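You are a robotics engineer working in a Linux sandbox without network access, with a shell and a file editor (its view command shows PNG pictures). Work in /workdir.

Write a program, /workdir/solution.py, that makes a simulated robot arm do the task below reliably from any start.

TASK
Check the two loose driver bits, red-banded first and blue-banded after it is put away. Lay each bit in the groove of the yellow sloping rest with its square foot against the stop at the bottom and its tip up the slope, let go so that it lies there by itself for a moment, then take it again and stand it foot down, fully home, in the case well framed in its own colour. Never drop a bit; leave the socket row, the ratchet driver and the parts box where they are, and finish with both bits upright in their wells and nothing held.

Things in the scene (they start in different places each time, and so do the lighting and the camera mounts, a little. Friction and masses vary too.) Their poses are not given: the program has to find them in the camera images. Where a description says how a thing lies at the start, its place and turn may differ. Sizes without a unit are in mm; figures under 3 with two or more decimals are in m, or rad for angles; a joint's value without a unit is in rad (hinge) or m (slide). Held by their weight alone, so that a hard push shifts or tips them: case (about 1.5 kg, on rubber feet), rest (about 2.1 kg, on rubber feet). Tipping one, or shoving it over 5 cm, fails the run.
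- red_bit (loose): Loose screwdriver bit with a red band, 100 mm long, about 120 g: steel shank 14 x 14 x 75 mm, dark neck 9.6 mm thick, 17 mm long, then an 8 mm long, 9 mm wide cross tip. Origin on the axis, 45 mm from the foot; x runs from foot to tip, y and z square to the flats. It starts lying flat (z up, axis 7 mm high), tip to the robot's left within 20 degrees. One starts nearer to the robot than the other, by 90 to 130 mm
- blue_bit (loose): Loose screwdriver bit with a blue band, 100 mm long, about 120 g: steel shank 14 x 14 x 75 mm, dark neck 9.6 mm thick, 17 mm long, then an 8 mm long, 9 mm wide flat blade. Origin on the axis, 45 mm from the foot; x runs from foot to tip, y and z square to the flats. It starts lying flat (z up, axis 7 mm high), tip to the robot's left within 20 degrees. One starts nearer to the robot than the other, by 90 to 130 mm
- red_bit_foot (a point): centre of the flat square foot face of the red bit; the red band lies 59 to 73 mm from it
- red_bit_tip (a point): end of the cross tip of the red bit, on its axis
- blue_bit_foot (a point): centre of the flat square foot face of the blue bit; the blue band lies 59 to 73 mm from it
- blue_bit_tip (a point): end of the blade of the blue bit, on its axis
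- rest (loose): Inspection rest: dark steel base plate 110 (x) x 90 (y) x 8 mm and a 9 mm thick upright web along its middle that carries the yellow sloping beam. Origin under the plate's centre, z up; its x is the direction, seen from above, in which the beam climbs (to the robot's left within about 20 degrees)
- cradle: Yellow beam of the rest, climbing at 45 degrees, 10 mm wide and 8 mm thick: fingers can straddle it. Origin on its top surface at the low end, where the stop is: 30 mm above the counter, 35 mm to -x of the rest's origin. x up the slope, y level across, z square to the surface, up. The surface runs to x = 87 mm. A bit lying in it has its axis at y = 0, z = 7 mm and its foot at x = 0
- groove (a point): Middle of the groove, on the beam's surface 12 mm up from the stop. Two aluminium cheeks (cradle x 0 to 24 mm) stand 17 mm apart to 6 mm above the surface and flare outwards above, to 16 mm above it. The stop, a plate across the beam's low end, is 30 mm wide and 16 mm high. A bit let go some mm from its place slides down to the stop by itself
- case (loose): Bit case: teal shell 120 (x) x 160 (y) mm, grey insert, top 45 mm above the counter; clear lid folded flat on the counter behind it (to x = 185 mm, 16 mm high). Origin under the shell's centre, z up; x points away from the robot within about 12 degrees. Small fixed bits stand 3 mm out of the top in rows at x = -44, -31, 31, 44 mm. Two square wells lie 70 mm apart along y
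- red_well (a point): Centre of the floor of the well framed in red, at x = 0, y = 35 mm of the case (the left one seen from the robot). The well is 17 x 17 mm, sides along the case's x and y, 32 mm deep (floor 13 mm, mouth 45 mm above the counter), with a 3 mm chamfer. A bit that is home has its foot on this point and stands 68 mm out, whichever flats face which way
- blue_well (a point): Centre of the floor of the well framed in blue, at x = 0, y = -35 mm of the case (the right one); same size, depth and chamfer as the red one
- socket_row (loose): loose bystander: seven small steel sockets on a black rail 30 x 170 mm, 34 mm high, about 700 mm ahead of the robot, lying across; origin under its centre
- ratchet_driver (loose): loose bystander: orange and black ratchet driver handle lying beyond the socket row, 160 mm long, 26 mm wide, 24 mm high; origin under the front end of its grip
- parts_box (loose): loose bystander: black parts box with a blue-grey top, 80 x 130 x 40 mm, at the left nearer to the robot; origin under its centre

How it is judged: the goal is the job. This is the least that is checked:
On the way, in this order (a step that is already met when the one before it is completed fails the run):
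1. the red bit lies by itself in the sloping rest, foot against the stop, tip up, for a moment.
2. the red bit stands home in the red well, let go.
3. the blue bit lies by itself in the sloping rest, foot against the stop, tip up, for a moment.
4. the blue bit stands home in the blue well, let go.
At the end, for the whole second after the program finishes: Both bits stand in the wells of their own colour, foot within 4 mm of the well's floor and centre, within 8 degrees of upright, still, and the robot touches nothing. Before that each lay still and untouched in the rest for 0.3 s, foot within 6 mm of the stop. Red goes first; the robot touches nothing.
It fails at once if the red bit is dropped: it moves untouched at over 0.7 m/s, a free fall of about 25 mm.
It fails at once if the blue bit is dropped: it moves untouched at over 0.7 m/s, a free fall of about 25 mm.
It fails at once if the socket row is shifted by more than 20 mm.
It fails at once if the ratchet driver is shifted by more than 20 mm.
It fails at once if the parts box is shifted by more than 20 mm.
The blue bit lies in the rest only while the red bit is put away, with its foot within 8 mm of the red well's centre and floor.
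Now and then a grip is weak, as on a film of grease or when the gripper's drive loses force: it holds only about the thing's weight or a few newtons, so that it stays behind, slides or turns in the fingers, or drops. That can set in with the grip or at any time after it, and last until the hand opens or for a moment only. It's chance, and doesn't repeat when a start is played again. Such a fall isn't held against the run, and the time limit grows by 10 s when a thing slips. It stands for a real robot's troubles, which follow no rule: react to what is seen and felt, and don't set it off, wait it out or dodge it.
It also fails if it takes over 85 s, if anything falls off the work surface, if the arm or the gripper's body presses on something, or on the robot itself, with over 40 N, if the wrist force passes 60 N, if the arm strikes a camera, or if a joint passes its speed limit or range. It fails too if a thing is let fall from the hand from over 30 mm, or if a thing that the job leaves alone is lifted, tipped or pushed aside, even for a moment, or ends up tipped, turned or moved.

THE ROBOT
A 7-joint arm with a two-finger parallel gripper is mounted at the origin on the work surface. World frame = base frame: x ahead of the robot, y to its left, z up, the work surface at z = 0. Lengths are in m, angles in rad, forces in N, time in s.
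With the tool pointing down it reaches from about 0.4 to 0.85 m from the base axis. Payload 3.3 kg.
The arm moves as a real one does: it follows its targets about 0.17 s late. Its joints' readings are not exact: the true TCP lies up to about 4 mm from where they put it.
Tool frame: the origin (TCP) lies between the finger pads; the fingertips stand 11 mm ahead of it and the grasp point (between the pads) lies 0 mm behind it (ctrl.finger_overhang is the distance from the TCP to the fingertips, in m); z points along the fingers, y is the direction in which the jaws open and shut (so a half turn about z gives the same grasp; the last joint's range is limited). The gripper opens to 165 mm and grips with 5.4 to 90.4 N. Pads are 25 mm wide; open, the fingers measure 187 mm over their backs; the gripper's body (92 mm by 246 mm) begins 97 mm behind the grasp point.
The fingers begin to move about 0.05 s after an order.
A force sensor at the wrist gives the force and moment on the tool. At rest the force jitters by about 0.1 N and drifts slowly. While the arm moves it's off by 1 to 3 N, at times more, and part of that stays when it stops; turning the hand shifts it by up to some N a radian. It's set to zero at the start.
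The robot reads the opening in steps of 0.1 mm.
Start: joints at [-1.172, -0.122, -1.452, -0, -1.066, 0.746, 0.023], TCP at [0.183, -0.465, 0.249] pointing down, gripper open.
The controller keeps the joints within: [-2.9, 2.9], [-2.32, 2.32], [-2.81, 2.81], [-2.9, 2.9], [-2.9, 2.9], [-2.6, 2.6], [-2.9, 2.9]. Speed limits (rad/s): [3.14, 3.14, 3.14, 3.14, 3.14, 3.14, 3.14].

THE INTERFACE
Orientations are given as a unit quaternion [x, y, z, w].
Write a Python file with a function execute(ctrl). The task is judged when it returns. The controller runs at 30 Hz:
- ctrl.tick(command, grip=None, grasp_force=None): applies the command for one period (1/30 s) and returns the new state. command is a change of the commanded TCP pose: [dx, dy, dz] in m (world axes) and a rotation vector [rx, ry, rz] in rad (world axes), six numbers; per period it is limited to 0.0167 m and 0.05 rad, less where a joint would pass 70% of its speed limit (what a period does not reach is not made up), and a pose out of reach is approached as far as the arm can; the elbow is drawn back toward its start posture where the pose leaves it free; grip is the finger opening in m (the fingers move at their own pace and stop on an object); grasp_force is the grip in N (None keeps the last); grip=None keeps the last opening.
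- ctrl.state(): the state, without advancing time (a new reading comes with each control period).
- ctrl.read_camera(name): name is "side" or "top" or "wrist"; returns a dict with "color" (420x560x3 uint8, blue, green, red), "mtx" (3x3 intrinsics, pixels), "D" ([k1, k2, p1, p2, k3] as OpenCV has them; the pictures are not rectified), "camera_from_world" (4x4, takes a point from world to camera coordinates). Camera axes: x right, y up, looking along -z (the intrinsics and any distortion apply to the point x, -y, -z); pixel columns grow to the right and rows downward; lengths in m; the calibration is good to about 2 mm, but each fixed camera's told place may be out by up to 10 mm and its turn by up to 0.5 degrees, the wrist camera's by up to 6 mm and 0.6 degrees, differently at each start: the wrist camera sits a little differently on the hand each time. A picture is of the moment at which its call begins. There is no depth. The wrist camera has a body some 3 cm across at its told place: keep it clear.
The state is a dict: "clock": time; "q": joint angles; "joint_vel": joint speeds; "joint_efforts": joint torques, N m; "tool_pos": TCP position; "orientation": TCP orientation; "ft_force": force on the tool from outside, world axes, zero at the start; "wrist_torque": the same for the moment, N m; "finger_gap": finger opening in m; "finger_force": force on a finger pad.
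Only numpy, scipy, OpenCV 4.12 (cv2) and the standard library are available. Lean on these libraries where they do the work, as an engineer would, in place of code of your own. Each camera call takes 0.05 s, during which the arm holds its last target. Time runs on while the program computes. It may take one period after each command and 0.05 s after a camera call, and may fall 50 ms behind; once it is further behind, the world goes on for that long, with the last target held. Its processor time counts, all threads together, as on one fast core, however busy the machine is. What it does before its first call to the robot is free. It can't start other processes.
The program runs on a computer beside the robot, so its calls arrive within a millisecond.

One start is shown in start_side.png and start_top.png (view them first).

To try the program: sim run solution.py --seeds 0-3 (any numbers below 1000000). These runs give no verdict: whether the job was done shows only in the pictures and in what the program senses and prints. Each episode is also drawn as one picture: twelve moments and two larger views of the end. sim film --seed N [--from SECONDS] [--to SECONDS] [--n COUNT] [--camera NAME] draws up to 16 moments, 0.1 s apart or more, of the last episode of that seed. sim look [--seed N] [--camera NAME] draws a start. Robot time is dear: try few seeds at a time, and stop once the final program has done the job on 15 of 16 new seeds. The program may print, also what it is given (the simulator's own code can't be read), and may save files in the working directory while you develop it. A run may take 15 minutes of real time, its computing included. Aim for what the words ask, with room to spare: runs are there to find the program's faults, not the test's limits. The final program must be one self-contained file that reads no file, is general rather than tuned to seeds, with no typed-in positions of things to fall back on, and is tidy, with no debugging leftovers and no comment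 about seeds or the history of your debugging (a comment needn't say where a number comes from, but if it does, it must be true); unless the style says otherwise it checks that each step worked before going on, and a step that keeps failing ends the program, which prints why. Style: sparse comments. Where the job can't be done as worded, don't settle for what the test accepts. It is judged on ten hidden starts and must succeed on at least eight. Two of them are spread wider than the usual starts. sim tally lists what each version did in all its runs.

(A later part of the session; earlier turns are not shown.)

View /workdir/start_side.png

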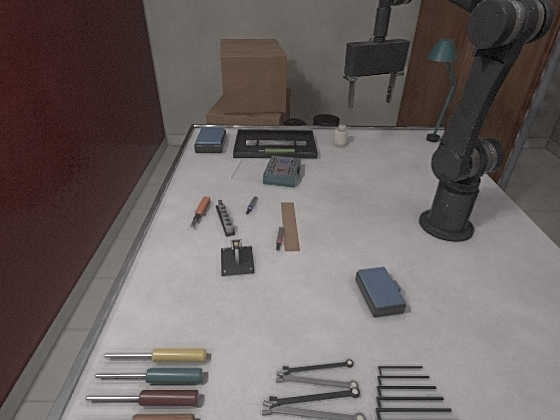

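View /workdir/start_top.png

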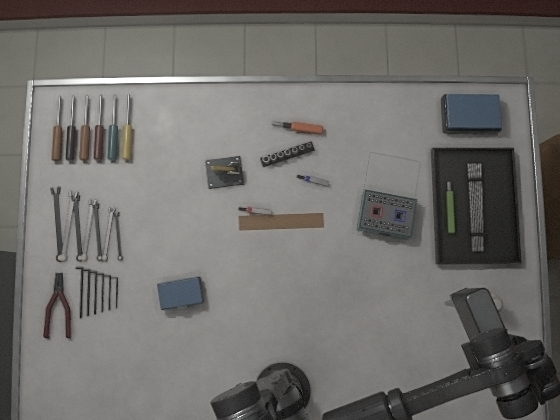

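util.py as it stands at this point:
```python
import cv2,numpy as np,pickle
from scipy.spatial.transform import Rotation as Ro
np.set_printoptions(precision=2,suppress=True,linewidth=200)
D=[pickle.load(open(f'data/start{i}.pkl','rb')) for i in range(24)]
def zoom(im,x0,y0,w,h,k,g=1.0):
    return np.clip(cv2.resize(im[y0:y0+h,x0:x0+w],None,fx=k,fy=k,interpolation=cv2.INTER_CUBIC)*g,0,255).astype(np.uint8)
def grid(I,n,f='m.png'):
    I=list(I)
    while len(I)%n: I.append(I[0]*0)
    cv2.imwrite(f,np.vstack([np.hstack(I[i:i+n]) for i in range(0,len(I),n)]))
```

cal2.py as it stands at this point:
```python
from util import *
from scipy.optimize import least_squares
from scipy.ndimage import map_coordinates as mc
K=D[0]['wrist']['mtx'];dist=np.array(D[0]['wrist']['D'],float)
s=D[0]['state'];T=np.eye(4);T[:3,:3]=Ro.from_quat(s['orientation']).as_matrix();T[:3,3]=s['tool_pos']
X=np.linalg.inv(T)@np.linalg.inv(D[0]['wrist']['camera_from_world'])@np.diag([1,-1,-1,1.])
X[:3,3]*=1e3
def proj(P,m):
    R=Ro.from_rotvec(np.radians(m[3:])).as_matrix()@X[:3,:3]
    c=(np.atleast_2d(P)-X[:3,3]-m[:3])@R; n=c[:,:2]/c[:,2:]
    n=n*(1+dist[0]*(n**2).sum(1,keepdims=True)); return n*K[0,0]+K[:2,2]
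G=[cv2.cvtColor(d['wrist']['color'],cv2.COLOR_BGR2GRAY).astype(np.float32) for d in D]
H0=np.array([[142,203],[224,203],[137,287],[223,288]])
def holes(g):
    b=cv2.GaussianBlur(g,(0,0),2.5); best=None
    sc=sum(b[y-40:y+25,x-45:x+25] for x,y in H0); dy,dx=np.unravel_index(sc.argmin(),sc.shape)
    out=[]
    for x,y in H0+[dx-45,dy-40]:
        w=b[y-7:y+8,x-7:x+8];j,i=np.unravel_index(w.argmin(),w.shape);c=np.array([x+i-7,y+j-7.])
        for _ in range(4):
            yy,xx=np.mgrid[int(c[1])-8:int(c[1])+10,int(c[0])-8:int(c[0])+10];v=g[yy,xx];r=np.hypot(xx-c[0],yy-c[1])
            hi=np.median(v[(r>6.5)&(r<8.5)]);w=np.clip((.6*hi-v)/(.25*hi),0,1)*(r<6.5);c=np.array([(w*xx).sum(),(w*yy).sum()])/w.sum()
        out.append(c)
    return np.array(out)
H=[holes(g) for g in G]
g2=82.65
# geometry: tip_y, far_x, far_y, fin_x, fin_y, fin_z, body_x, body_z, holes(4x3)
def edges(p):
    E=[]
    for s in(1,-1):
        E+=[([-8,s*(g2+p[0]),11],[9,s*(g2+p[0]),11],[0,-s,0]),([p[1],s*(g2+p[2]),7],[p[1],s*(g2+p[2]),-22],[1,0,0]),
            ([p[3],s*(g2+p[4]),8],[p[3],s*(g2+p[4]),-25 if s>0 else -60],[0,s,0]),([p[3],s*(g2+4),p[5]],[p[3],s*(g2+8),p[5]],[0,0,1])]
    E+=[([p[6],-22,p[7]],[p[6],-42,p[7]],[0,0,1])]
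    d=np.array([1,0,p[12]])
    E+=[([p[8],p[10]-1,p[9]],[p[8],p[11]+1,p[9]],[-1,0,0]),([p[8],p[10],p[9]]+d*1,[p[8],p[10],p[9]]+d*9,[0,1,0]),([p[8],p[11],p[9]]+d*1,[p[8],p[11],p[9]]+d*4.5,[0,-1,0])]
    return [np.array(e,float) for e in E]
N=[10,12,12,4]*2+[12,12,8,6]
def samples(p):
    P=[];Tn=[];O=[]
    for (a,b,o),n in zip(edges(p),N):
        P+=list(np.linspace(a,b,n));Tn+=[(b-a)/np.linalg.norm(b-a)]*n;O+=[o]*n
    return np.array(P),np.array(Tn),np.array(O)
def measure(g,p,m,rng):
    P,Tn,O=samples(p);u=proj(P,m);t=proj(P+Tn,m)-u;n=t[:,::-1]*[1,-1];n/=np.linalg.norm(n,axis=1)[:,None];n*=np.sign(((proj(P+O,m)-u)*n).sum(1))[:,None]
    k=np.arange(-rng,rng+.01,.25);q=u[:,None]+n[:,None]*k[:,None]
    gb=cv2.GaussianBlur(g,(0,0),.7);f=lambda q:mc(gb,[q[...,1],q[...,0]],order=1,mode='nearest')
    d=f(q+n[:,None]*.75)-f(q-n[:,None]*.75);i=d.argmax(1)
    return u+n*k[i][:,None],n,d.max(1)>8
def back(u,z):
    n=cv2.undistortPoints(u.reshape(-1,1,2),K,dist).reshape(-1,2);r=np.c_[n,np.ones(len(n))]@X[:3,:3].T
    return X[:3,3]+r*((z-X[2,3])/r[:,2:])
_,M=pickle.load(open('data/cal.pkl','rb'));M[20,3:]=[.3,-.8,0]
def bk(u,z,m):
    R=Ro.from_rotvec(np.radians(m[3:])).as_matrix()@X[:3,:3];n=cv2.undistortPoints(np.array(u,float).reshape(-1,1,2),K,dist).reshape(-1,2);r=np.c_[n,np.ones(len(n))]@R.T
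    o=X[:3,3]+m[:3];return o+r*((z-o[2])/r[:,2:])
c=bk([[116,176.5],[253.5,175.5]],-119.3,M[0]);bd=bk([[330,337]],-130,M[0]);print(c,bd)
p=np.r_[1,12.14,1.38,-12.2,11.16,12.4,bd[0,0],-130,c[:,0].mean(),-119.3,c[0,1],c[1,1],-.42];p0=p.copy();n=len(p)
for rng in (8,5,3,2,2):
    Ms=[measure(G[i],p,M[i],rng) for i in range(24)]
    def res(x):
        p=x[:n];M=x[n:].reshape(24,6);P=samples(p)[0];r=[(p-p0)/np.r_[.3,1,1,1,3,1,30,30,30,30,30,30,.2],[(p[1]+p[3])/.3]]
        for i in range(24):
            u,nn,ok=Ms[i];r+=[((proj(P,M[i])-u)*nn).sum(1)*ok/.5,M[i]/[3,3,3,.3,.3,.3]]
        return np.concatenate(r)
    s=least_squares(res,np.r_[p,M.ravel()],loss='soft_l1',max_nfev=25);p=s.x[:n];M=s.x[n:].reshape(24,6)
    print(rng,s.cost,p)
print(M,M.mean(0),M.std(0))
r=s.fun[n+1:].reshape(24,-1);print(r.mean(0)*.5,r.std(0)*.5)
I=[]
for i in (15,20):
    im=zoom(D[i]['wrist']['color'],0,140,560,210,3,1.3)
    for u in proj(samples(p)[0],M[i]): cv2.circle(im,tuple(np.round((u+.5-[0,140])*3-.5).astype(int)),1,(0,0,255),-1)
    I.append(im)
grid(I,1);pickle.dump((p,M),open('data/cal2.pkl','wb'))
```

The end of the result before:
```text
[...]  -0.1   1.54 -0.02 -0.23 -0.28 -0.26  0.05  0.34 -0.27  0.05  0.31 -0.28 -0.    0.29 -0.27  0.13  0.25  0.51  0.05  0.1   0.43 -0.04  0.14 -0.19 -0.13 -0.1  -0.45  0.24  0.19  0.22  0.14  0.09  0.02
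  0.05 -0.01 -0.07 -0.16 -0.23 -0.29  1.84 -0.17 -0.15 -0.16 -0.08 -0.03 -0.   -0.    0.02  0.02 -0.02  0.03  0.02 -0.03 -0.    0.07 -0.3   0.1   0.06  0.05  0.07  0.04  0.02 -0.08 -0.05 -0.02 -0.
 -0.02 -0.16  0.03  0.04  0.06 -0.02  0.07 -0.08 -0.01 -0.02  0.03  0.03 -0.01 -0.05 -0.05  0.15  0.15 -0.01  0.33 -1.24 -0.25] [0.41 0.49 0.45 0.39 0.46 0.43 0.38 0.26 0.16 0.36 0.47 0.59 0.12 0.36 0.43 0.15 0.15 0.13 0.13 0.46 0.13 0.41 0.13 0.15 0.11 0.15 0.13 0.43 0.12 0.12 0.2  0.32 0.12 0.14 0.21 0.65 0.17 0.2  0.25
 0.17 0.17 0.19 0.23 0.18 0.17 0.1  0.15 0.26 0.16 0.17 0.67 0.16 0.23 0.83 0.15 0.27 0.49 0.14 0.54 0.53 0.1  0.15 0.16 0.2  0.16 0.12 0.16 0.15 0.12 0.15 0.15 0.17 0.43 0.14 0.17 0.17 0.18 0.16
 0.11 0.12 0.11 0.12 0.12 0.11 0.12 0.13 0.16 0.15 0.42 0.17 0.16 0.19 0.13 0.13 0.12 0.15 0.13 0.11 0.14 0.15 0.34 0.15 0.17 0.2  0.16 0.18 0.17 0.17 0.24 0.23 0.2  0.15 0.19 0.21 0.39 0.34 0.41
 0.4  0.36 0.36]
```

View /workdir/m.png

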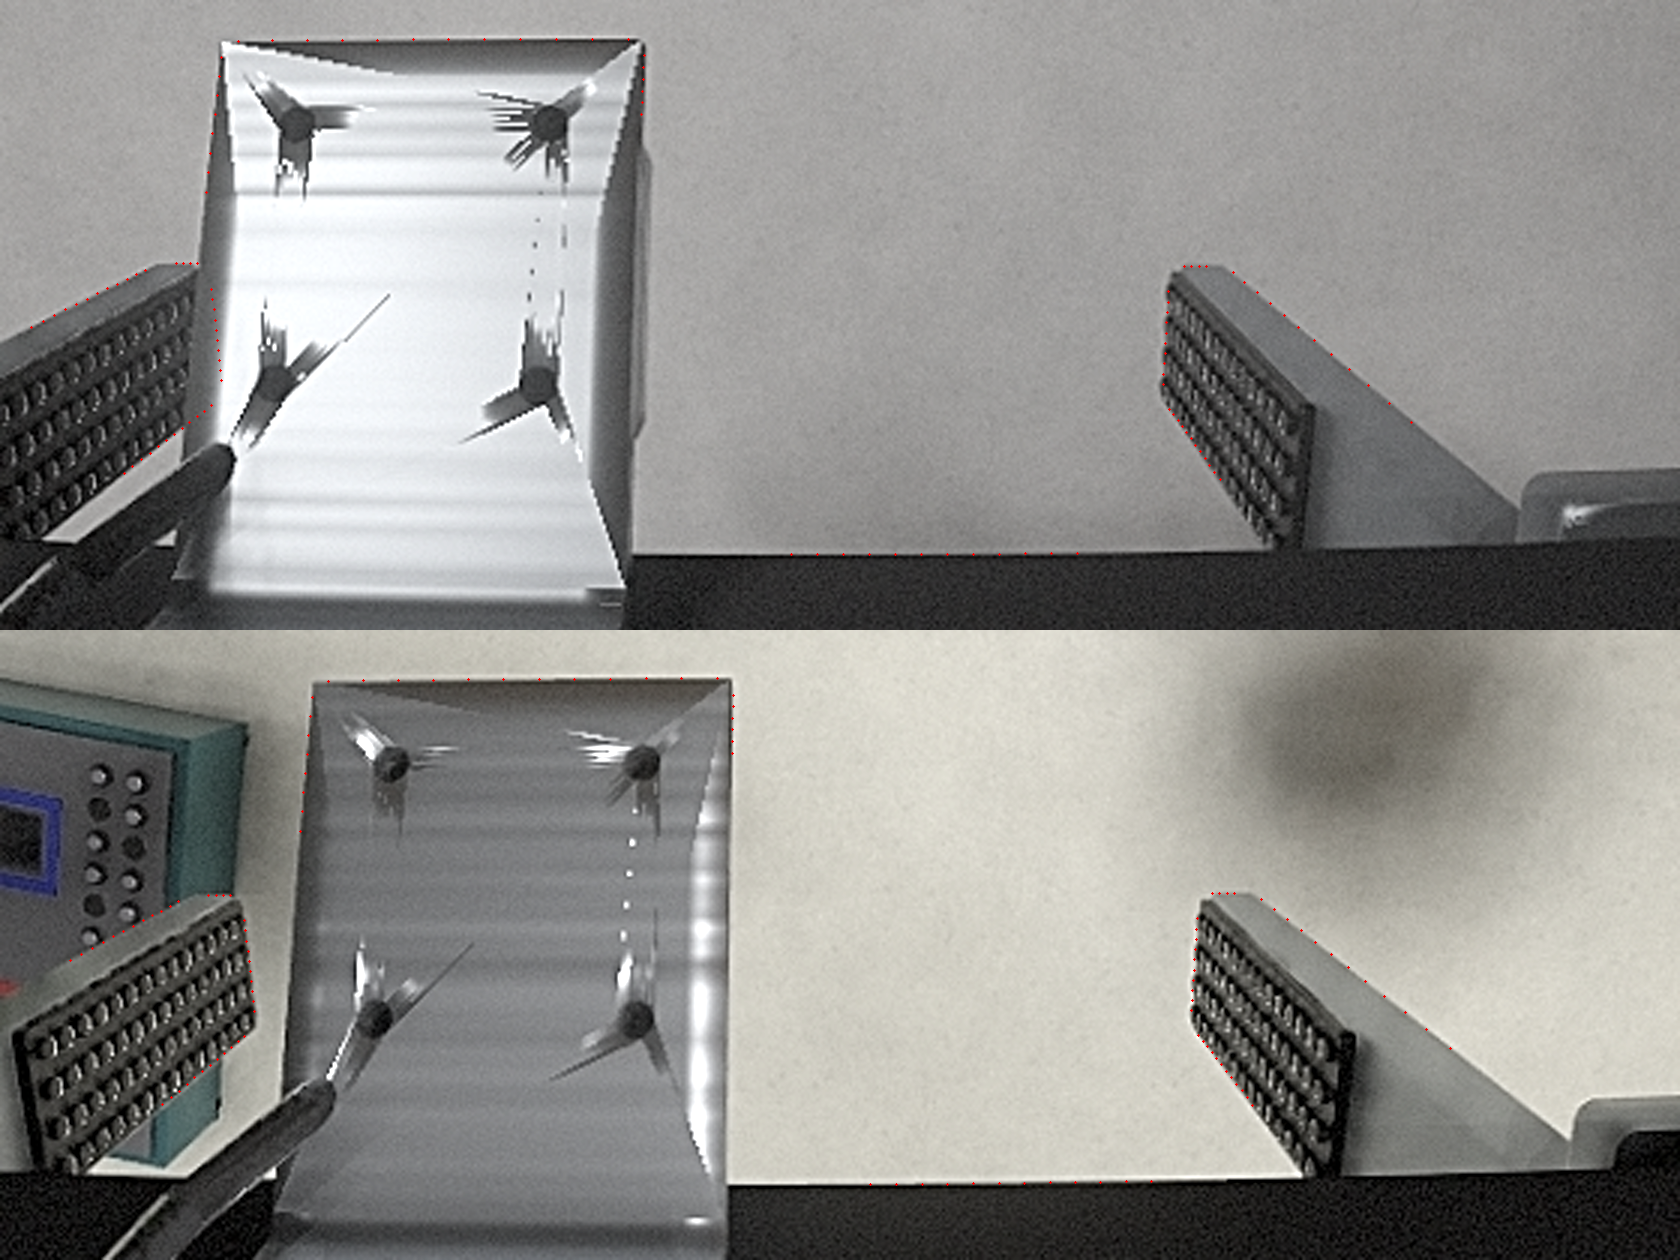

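```bash
cd /workdir; cat > part1.py <<'E'
"""Lay each driver bit in the sloping rest, take it again and stand it in its well.

Lengths are in mm. A hand pose is [x, y, z, yaw, tilt] and a thing's pose is [x, y, z, yaw].
At yaw 0 and tilt 0 the hand points down and its jaws close along the world's x;
a positive tilt leans it towards the foot of a bit whose tip points to the world's +y.
"""
import itertools

import cv2
import numpy as np
from scipy.ndimage import map_coordinates
from scipy.optimize import least_squares
from scipy.spatial.transform import Rotation

UP = np.array([0.0, 0.0, 1.0])
QUARTER = np.pi / 2
SLOPE = np.pi / 4
LIGHT, RED, BLUE, YELLOW, TEAL = range(5)
NAME = {RED: "red", BLUE: "blue"}
WELL_Y = {RED: 35.0, BLUE: -35.0}
CASE_TOP, WELL_DEPTH = 45.0, 32.0
BAND = 66.0


class Failure(Exception):
    """A step did not work."""


# ---------------------------------------------------------------- geometry

def frame(rotation, origin):
    out = np.eye(4)
    out[:3, :3], out[:3, 3] = rotation.as_matrix(), origin
    return out


def apply(transform, points):
    return np.asarray(points, float) @ transform[:3, :3].T + transform[:3, 3]


def thing_frame(pose, climb=0.0):
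    return frame(Rotation.from_euler("yz", [-climb, pose[3]]), pose[:3])


def cradle_frame(rest):
    return thing_frame(rest) @ thing_frame([-35, 0, 30, 0], SLOPE)


def hand_rotation(yaw, tilt):
    return Rotation.from_euler("zxz", [-QUARTER, np.pi + tilt, yaw])


def box(xs, ys, zs):
    return np.array(list(itertools.product(xs, ys, zs)), float)


def wrap(angle):
    return (angle + np.pi) % (2 * np.pi) - np.pi


# ---------------------------------------------------------------- pictures

class View:
    """A picture split into colour channels, with its camera."""

    def __init__(self, shot):
        self.matrix = np.asarray(shot["mtx"], float)
        self.distortion = np.asarray(shot["D"], float)
        self.from_world = np.diag([1.0, -1, -1, 1]) @ shot["camera_from_world"]
        self.from_world[:3, 3] *= 1000
        image = cv2.GaussianBlur(shot["color"].astype(np.float32), (0, 0), 0.7)
        sample = image[::6, ::6].reshape(-1, 3)
        bright = sample[sample.sum(1) >= np.median(sample.sum(1))]
        b, g, r = cv2.split(image / np.median(bright, axis=0))
        self.channels = np.stack([
            (r + g + b) / 3,
            r - g - 1.5 * np.maximum(g - b, 0),
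            b - g - 1.5 * np.maximum(g - r, 0),
            g - b - np.maximum(r - g, 0),
            np.minimum(g, b) - r])
        self.channels[1:] = np.maximum(self.channels[1:], 0)
        self.clear = np.ones(r.shape, np.uint8)

    def project(self, points):
        local = apply(self.from_world, points).reshape(-1, 3)
        x, y = local[:, 0] / local[:, 2], local[:, 1] / local[:, 2]
        k1, k2, p1, p2, k3 = self.distortion
        r2 = np.minimum(x * x + y * y, 1.5)
        gain = 1 + r2 * (k1 + r2 * (k2 + r2 * k3))
        bent = np.column_stack([x * gain + 2 * p1 * x * y + p2 * (r2 + 2 * x * x),
                                y * gain + 2 * p2 * x * y + p1 * (r2 + 2 * y * y)])
        return bent @ self.matrix[:2, :2].T + self.matrix[:2, 2]

    def sees(self, pixels):
        return map_coordinates(self.clear, np.moveaxis(pixels, -1, 0)[::-1], order=0) > 0

    def steps(self, pixels, normals, channel):
        """Rise of each point's channel along its normal; 0 where it is hidden."""
        def value(at):
            layer = np.broadcast_to(channel, at.shape[:-1])
            return map_coordinates(self.channels, [layer, at[..., 1], at[..., 0]], order=1, mode="nearest")
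        return (value(pixels + 0.8 * normals) - value(pixels - 0.8 * normals)) * self.sees(pixels)


def match(view, patches, height, centre, reach, cell, yaws):
    """Best (score, [x, y, yaw]) of a flat pattern of (channel, weight, x0, x1, y0, y1) patches."""
    half = int(max(np.hypot(*np.abs(p[2:]).reshape(2, 2).max(1)) for p in patches) / cell) + 1
    xs, ys = (c + cell * np.arange(-n, n + 1) for c, n in zip(centre, np.int_(np.divide(reach, cell)) + half))
    grid = np.stack(np.meshgrid(xs, ys, [height], indexing="ij"), -1)
    pixels = view.project(grid).reshape(len(xs), len(ys), 2).astype(np.float32)
    clear = view.sees(pixels)
    plans = {}
    for channel in {p[0] for p in patches}:
        plan = cv2.remap(view.channels[channel], pixels, None, cv2.INTER_LINEAR)
        plans[channel] = np.float32(np.where(clear, np.minimum(plan, 1 if channel == LIGHT else 0.2), channel == LIGHT))
    u, v = cell * np.mgrid[-half:half + 1, -half:half + 1]
    best = (-np.inf, None)
    for yaw in yaws:
        x, y = u * np.cos(yaw) + v * np.sin(yaw), v * np.cos(yaw) - u * np.sin(yaw)
        kernels = dict.fromkeys(plans, 0.0)
        for channel, weight, x0, x1, y0, y1 in patches:
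            cover = (np.clip(np.minimum(x - x0, x1 - x) / cell + 0.5, 0, 1)
                     * np.clip(np.minimum(y - y0, y1 - y) / cell + 0.5, 0, 1))
            kernels[channel] += weight * cover / cover.sum()
        score = sum(cv2.matchTemplate(plans[c], np.float32(kernels[c]), cv2.TM_CCORR) for c in plans)
        _, top, _, (j, i) = cv2.minMaxLoc(score)
        if top > best[0]:
            best = (top, np.array([xs[i + half], ys[j + half], yaw]))
    return best


def outline(view, transform, solids):
    """Points on the silhouettes of convex (corners, channel, sign) solids, with normals in the picture."""
    rows = []
    for corners, channel, sign in solids:
        pixels = view.project(apply(transform, corners))
        hull = cv2.convexHull(np.float32(pixels), returnPoints=False).ravel()
        for a, b in zip(hull, np.roll(hull, -1)):
            side = pixels[b] - pixels[a]
            length = np.linalg.norm(side)
            if length > 6:
                inward = np.array([-side[1], side[0]]) / length
                for t in np.linspace(2.5 / length, 1 - 2.5 / length, int(min(length / 3, 20))):
                    rows.append([*(corners[a] + t * (corners[b] - corners[a])), *(sign * inward), channel])
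    rows = np.array(rows)
    return rows[:, :3], rows[:, 3:5], rows[:, 5].astype(int)


def fit_edges(view, edges, place, start, prior, spread, spans):
    """Move a model onto the picture's edges; returns its pose and the share of its edges that were found."""
    pose = np.array(start, float)
    for span in spans:
        points, normals, channel = edges(pose)
        pixels = view.project(apply(place(pose), points))
        shifts = np.arange(-span, span + 0.1, 0.25)
        rise = view.steps(pixels[:, None] + shifts[:, None] * normals[:, None], normals[:, None], channel[:, None])
        found = pixels + shifts[rise.argmax(1)][:, None] * normals
        seen = view.sees(pixels)
        good = seen & (rise.max(1) > np.where(channel == LIGHT, 0.05, 0.02))

        def misfit(trial):
            return ((view.project(apply(place(trial), points[good])) - found[good]) * normals[good]).sum(1)

        pose = least_squares(lambda trial: np.r_[misfit(trial), 0.5 * (trial - prior) / spread], pose,
                             loss="cauchy", f_scale=span / 4, x_scale=spread, max_nfev=8).x
    return pose, np.sum(np.abs(misfit(pose)) < 1.2) / max(seen.sum(), len(seen) / 2)


# ---------------------------------------------------------------- models of the things

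def frame_patches(channel):
    y = WELL_Y[channel]
    return [(channel, 0.7, -17, -12, y - 17, y + 17), (channel, 0.7, 12, 17, y - 17, y + 17),
            (channel, 0.7, -17, 17, y - 17, y - 12), (channel, 0.7, -17, 17, y + 12, y + 17)]


def bit_patches(colour):
    return [(colour, 5, -7, 7, -7, 7), (colour, -2.5, -25, -12, -7, 7), (colour, -2.5, 12, 25, -7, 7),
            (colour, -2.5, -7, 7, 12, 20), (colour, -2.5, -7, 7, -20, -12),
            (LIGHT, -0.6, 10, 32, -4.5, 4.5), (LIGHT, 0.3, 10, 32, 8, 14), (LIGHT, 0.3, 10, 32, -14, -8),
            (LIGHT, -0.3, -64, -10, -7, 7), (LIGHT, 0.15, -64, -10, 10, 16), (LIGHT, 0.15, -64, -10, -16, -10)]


def bit_solids(colour):
    """The origin is the centre of the band."""
    return [(box([-7, 7], [-7.2, 7.2], [-7.2, 7.2]), colour, 1), (box([10, 26], [-4.8, 4.8], [0]), LIGHT, -1)]


CASE_PATCHES = frame_patches(RED) + frame_patches(BLUE) + [
    (TEAL, 1, -60, -55, -80, 80), (TEAL, 1, 55, 60, -80, 80), (TEAL, 1, -60, 60, -80, -75), (TEAL, 1, -60, 60, 75, 80)]
REST_PATCHES = [(YELLOW, 5, -30, 26, -5, 5), (YELLOW, -2.5, -30, 26, 12, 30), (YELLOW, -2.5, -30, 26, -30, -12),
                (LIGHT, -0.7, -55, 55, 10, 45), (LIGHT, -0.7, -55, 55, -45, -10),
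                (LIGHT, 0.35, -55, 55, 50, 62), (LIGHT, 0.35, -55, 55, -62, -50),
                (LIGHT, 0.35, -72, -60, -45, 45), (LIGHT, 0.35, 60, 72, -45, 45)]
CASE_SOLIDS = [(box([-60, 60], [-80, 80], [0, CASE_TOP]), TEAL, 1)] + [
    (box([-half, half], [y - half, y + half], [CASE_TOP]), colour, sign)
    for colour, y in WELL_Y.items() for half, sign in [(17.5, 1), (13, -1)]]
PLATE = (box([-55, 55], [-45, 45], [0, 8]), LIGHT, -1)
BEAM = (apply(cradle_frame(np.zeros(4)), box([0, 87], [-5, 5], [-8, 0])), YELLOW, 1)


def fit_thing(view, solids, start, spread, climb=0.0, spans=(9, 5, 2.5, 2)):
    def place(pose):
        return thing_frame(pose, climb)
    return fit_edges(view, lambda pose: outline(view, place(pose), solids), place, start, start, spread, spans)


# ---------------------------------------------------------------- wrist camera mount

def hand_edges(gap):
    """Edges of the hand in the tool frame, measured in wrist pictures: (from, to, outward, samples)."""
    edges = [([-25.83, -22, -116.7], [-25.83, -42, -116.7], [0, 0, 1], 12),
             ([-61.65, 12.9, -118.21], [-61.65, -12.1, -118.21], [-1, 0, 0], 12),
             ([-60.65, 13.92, -118.64], [-52.65, 13.92, -122.08], [0, 1, 0], 8),
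             ([-60.65, -13.07, -118.64], [-58.9, -13.07, -119.39], [0, -1, 0], 4)]
    for side, back in [(1, -25), (-1, -60)]:
        y = side * (gap / 2 + np.array([1.2, 1.55, 11.32, 5.3, 8]))
        edges += [([-8, y[0], 11], [9, y[0], 11], [0, -side, 0], 10),
                  ([12.17, y[1], 7], [12.17, y[1], -22], [1, 0, 0], 12),
                  ([-12.23, y[2], 8], [-12.23, y[2], back], [0, side, 0], 12),
                  ([-12.23, y[3], 12.35], [-12.23, y[4], 12.35], [0, 0, 1], 3)]
    return edges


def calibrate_mount(view, tool, gap):
    """The true camera_from_tool, from where the open hand shows in a wrist picture."""
    told = view.from_world = view.from_world @ tool
    eye = np.linalg.inv(told)[:3, 3]
    points, normals = [], []
    for a, b, outward, count in hand_edges(gap):
        pa, pb, out = view.project([a, b, np.add(a, outward)])
        normal = (pb - pa)[::-1] * [1, -1] / np.linalg.norm(pb - pa)
        points += list(np.linspace(a, b, count))
        normals += [normal * np.sign(normal @ (out - pa))] * count
    points, normals = np.array(points), np.array(normals)
    channel = np.full(len(points), LIGHT)

    def place(error):
        turn = Rotation.from_rotvec(error[3:], degrees=True)
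        return np.linalg.inv(frame(turn, eye + error[:3] - turn.apply(eye)))

    usual = np.array([0, 0, 0, 0.2, -0.75, -0.15])
    shifts = box(np.arange(-8, 8.1, 0.8), np.arange(-8, 8.1, 0.8), np.arange(-8, 8.1, 2))
    pixels = view.project(apply(place(usual), points[::2] - shifts[:, None])).reshape(len(shifts), -1, 2)
    score = np.clip(view.steps(pixels, 3 * normals[::2], channel[::2]), 0, 0.2).sum(1)
    error, share = fit_edges(view, lambda _: (points, normals, channel), place, np.r_[shifts[score.argmax()], usual[3:]],
                             usual, np.array([4, 4, 4, 0.3, 0.3, 0.3]), (8, 5, 3, 2))
    return told @ place(error), share


def hand_mask(view, tool, gap):
    """1 where the wrist camera sees past the hand."""
    parts = [np.r_[box([-62.6], [-14.3, 15], [-118.2]), box([-30], [-14.3, 15], [-132])],
             box([-27, 10], [-100, 100], [-116.7])]
    for side in (1, -1):
        parts.append(box([-14, 14], side * (gap / 2 + np.array([-1, 13])), [-100, 13]))
        parts.append(box([-21, 14], side * (gap / 2 + np.array([-2, 50])), [-110, -85]))
    mask = np.ones_like(view.clear)
    for corners in parts:
        cv2.fillConvexPoly(mask, cv2.convexHull(np.int32(view.project(apply(tool, corners)))), 0)
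    return mask
E
cat > t1.py <<'E'
from util import *
from part1 import *
import time
print(hand_rotation(0,0).as_matrix(),hand_rotation(0,.5).as_matrix())
_,M=pickle.load(open('data/cal2.pkl','rb'));I=[]
for i,d in enumerate(D):
    s=d['state'];t0=time.process_time();v=View(d['wrist']);T=frame(Ro.from_quat(s['orientation']),s['tool_pos']*1e3);told=np.linalg.inv(v.from_world@T)
    X,sh=calibrate_mount(v,T,s['finger_gap']*1e3);X=np.linalg.inv(X);t1=time.process_time()
    e=np.r_[X[:3,3]-told[:3,3],Ro.from_matrix(X[:3,:3]@told[:3,:3].T).as_rotvec(degrees=True)]
    v=View(d['top']);a=((570,0),(260,480))
    c=match(v,CASE_PATCHES,45,*a,4,np.radians(np.arange(-36,37,6)));r=match(v,REST_PATCHES,30,*a,5,np.radians(np.arange(30,151,8)))
    t2=time.process_time()
    b=[match(v,bit_patches(k),10,*a,3,np.radians(np.arange(0,360,12))) for k in (RED,BLUE)];t3=time.process_time()
    print(i,e-M[i],round(sh,2),np.array([t1-t0,t2-t1,t3-t2]),*[f'{q[0]:.2f} {q[1].round(1)}' for q in [c,r]+b])
    im=zoom(d['top']['color'],130,90,330,240,1.4)
    for q,z,col in zip([c,r]+b,(45,30,10,10),[(255,255,0),(0,255,255),(0,0,255),(255,0,0)]):
        x,y,w=q[1];u=(v.project([[x,y,z],[x+70*np.cos(w),y+70*np.sin(w),z]])-[130,90])*1.4;cv2.arrowedLine(im,*map(tuple,u.astype(int)),col,1)
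    I.append(im)
grid(I,4)
E
OMP_NUM_THREADS=1 python3 t1.py
```

View /workdir/m.png

```text
[[ 0.  1.  0.]
 [ 1. -0. -0.]
 [-0.  0. -1.]] [[ 0.    1.    0.  ]
 [ 0.88 -0.    0.48]
 [ 0.48 -0.   -0.88]]
0 [-0.    0.    0.01 -0.    0.01  0.  ] 1.0 [0.29 0.1  0.2 ] 1.10 [522.  316.    0.1] 1.04 [ 445.  -205.     1.2] 0.98 [447.  150.    2.3] 0.99 [576.   12.    1.7]
1 [ 0.01 -0.02 -0.02 -0.   -0.   -0.  ] 0.99 [0.27 0.09 0.18] 0.83 [ 514. -328.    0.] 1.24 [595.  280.    1.8] 0.93 [663.  -96.    1.5] 1.01 [528.   90.    1.3]
2 [ 0.   -0.01 -0.02  0.   -0.   -0.01] 1.0 [0.13 0.1  0.21] 0.96 [630.  192.   -0.2] 0.87 [ 525.  -250.     1.4] 1.10 [552.   18.    1.7] 1.10 [477.   93.    1.9]
3 [-0.02 -0.01 -0.01 -0.01  0.01 -0.01] 0.98 [0.17 0.12 0.2 ] 1.04 [ 594.  -348.    -0.1] 0.98 [420.  300.    1.6] 0.88 [486.   78.    1.7] 0.85 [630.  132.    1.3]
4 [-0.01  0.04  0.02  0.02  0.01  0.01] 1.0 [0.19 0.1  0.19] 0.88 [538.  340.   -0.1] 0.96 [ 640.  -170.     1.2] 0.89 [660.   78.    1.7] 0.95 [537.   45.    1.7]
5 [ 0.02  0.   -0.    0.   -0.01 -0.01] 0.99 [0.17 0.1  0.2 ] 0.95 [ 546.  -248.    -0.2] 1.30 [440.  215.    1.4] 1.03 [540.   -6.    1.3] 1.00 [612.   57.    1.7]
6 [-0.01 -0.02  0.   -0.01  0.01 -0.  ] 1.0 [0.14 0.1  0.19] 0.84 [594.  296.   -0.1] 0.74 [ 490.  -190.     1.5] 0.89 [519.  150.    1.3] 0.73 [453.   51.    1.7]
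7 [-0.01  0.   -0.02  0.01  0.    0.01] 0.92 [0.15 0.12 0.21] 0.94 [ 458.  -304.     0.1] 1.11 [520.  370.    1.4] 0.96 [ 423.  -126.     1.5] 0.89 [612.  -78.    1.9]
8 [ 0.   -0.   -0.01  0.   -0.    0.01] 0.88 [0.11 0.09 0.17] 0.87 [446.  368.   -0.1] 1.11 [ 520.  -185.     1.8] 1.00 [441.   39.    1.9] 0.86 [681.  -42.    1.3]
9 [0.01 0.02 0.02 0.01 0.   0.  ] 1.0 [0.11 0.09 0.17] 1.03 [ 594.  -212.     0.2] 0.92 [470.  230.    1.6] 1.03 [477.   -6.    1.5] 0.99 [567.   87.    1.5]
10 [-0.01 -0.02 -0.02 -0.    0.   -0.  ] 0.99 [0.12 0.09 0.17] 0.99 [566.  332.    0.1] 1.05 [ 625.  -170.     1.2] 0.89 [480.    3.    1.5] 0.88 [450.   81.    1.3]
11 [-0.03 -0.02  0.01 -0.    0.01  0.  ] 0.97 [0.12 0.09 0.17] 0.90 [590.  228.   -0.1] 1.07 [ 425.  -310.     1.2] 0.89 [459.   18.    1.5] 0.88 [537.   51.    1.7]
12 [-0.02  0.02  0.    0.01  0.02  0.  ] 0.99 [0.12 0.09 0.17] 1.06 [ 614.  -288.    -0.2] 1.18 [485.  180.    1.4] 0.93 [ 525.  -144.     1.5] 0.96 [468.   42.    1.5]
13 [ 0.    0.02  0.03  0.01  0.01 -0.  ] 0.99 [0.12 0.09 0.17] 0.85 [ 654.  -276.    -0.2] 0.66 [625.  335.    1.4] 0.90 [540.  -45.    0.8] 0.91 [630.   60.    1.3]
14 [ 0.    0.03  0.02 -0.    0.   -0.01] 0.98 [0.12 0.09 0.18] 0.93 [ 590.  -324.     0.1] 1.15 [620.  265.    1.6] 0.99 [525.  114.    1.5] 0.88 [603.   63.    1.9]
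15 [-0.01  0.03  0.03  0.04  0.01  0.03] 0.9 [0.13 0.09 0.17] 0.75 [494.  248.   -0.1] 0.78 [ 635.  -235.     1.1] 0.84 [ 519.  -105.     1.3] 0.77 [423.  -54.    1.5]
16 [-0.04  0.    0.    0.01  0.02  0.01] 1.0 [0.11 0.09 0.17] 1.05 [ 638.  -256.     0.1] 1.17 [590.  235.    1.5] 1.01 [561.   63.    1.9] 1.04 [447.  114.    1.9]
17 [-0.02 -0.01  0.    0.01  0.01  0.01] 1.0 [0.11 0.09 0.17] 0.83 [422. 236.   0.] 0.82 [ 550.  -225.     1.5] 0.88 [474.   9.   1.] 0.94 [660.  -45.    1.3]
18 [-0.03 -0.01  0.   -0.    0.02  0.01] 0.99 [0.12 0.09 0.18] 1.04 [ 438. -188.    0.] 1.38 [525.  240.    1.2] 0.97 [597.  165.    1.7] 0.88 [492.   54.    1.7]
19 [-0.03 -0.01 -0.02 -0.01  0.01 -0.  ] 1.0 [0.12 0.09 0.18] 0.94 [ 618. -248.    0.] 1.07 [605.  290.    1.2] 0.97 [609.   48.    1.7] 0.95 [471.  -27.    1.3]
20 [-0.01 -0.   -0.   -0.    0.   -0.  ] 0.84 [0.14 0.09 0.18] 0.63 [ 410.  -328.     0.2] 1.22 [430.  165.    1.6] 0.84 [513.  -51.    1.3] 0.89 [ 624.  -138.     1.7]
21 [ 0.01 -0.01  0.02 -0.01 -0.   -0.01] 0.99 [0.12 0.09 0.17] 0.84 [494.  344.   -0.1] 0.87 [ 575.  -275.     1.4] 0.96 [435.  -75.    1.5] 0.81 [612.   18.    0.8]
22 [ 0.01  0.02  0.02  0.   -0.01 -0.01] 0.96 [0.12 0.09 0.17] 1.07 [ 638.  -264.     0.1] 0.92 [540.  330.    1.6] 1.00 [ 543.  -117.     1.3] 0.87 [558.  135.    1.9]
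23 [-0.01 -0.02 -0.02 -0.    0.   -0.  ] 0.98 [0.12 0.09 0.19] 1.08 [602.  272.   -0.1] 0.87 [ 625.  -215.     1.1] 0.82 [504.  -93.    3.8] 0.81 [423.  -90.    1.3]
```

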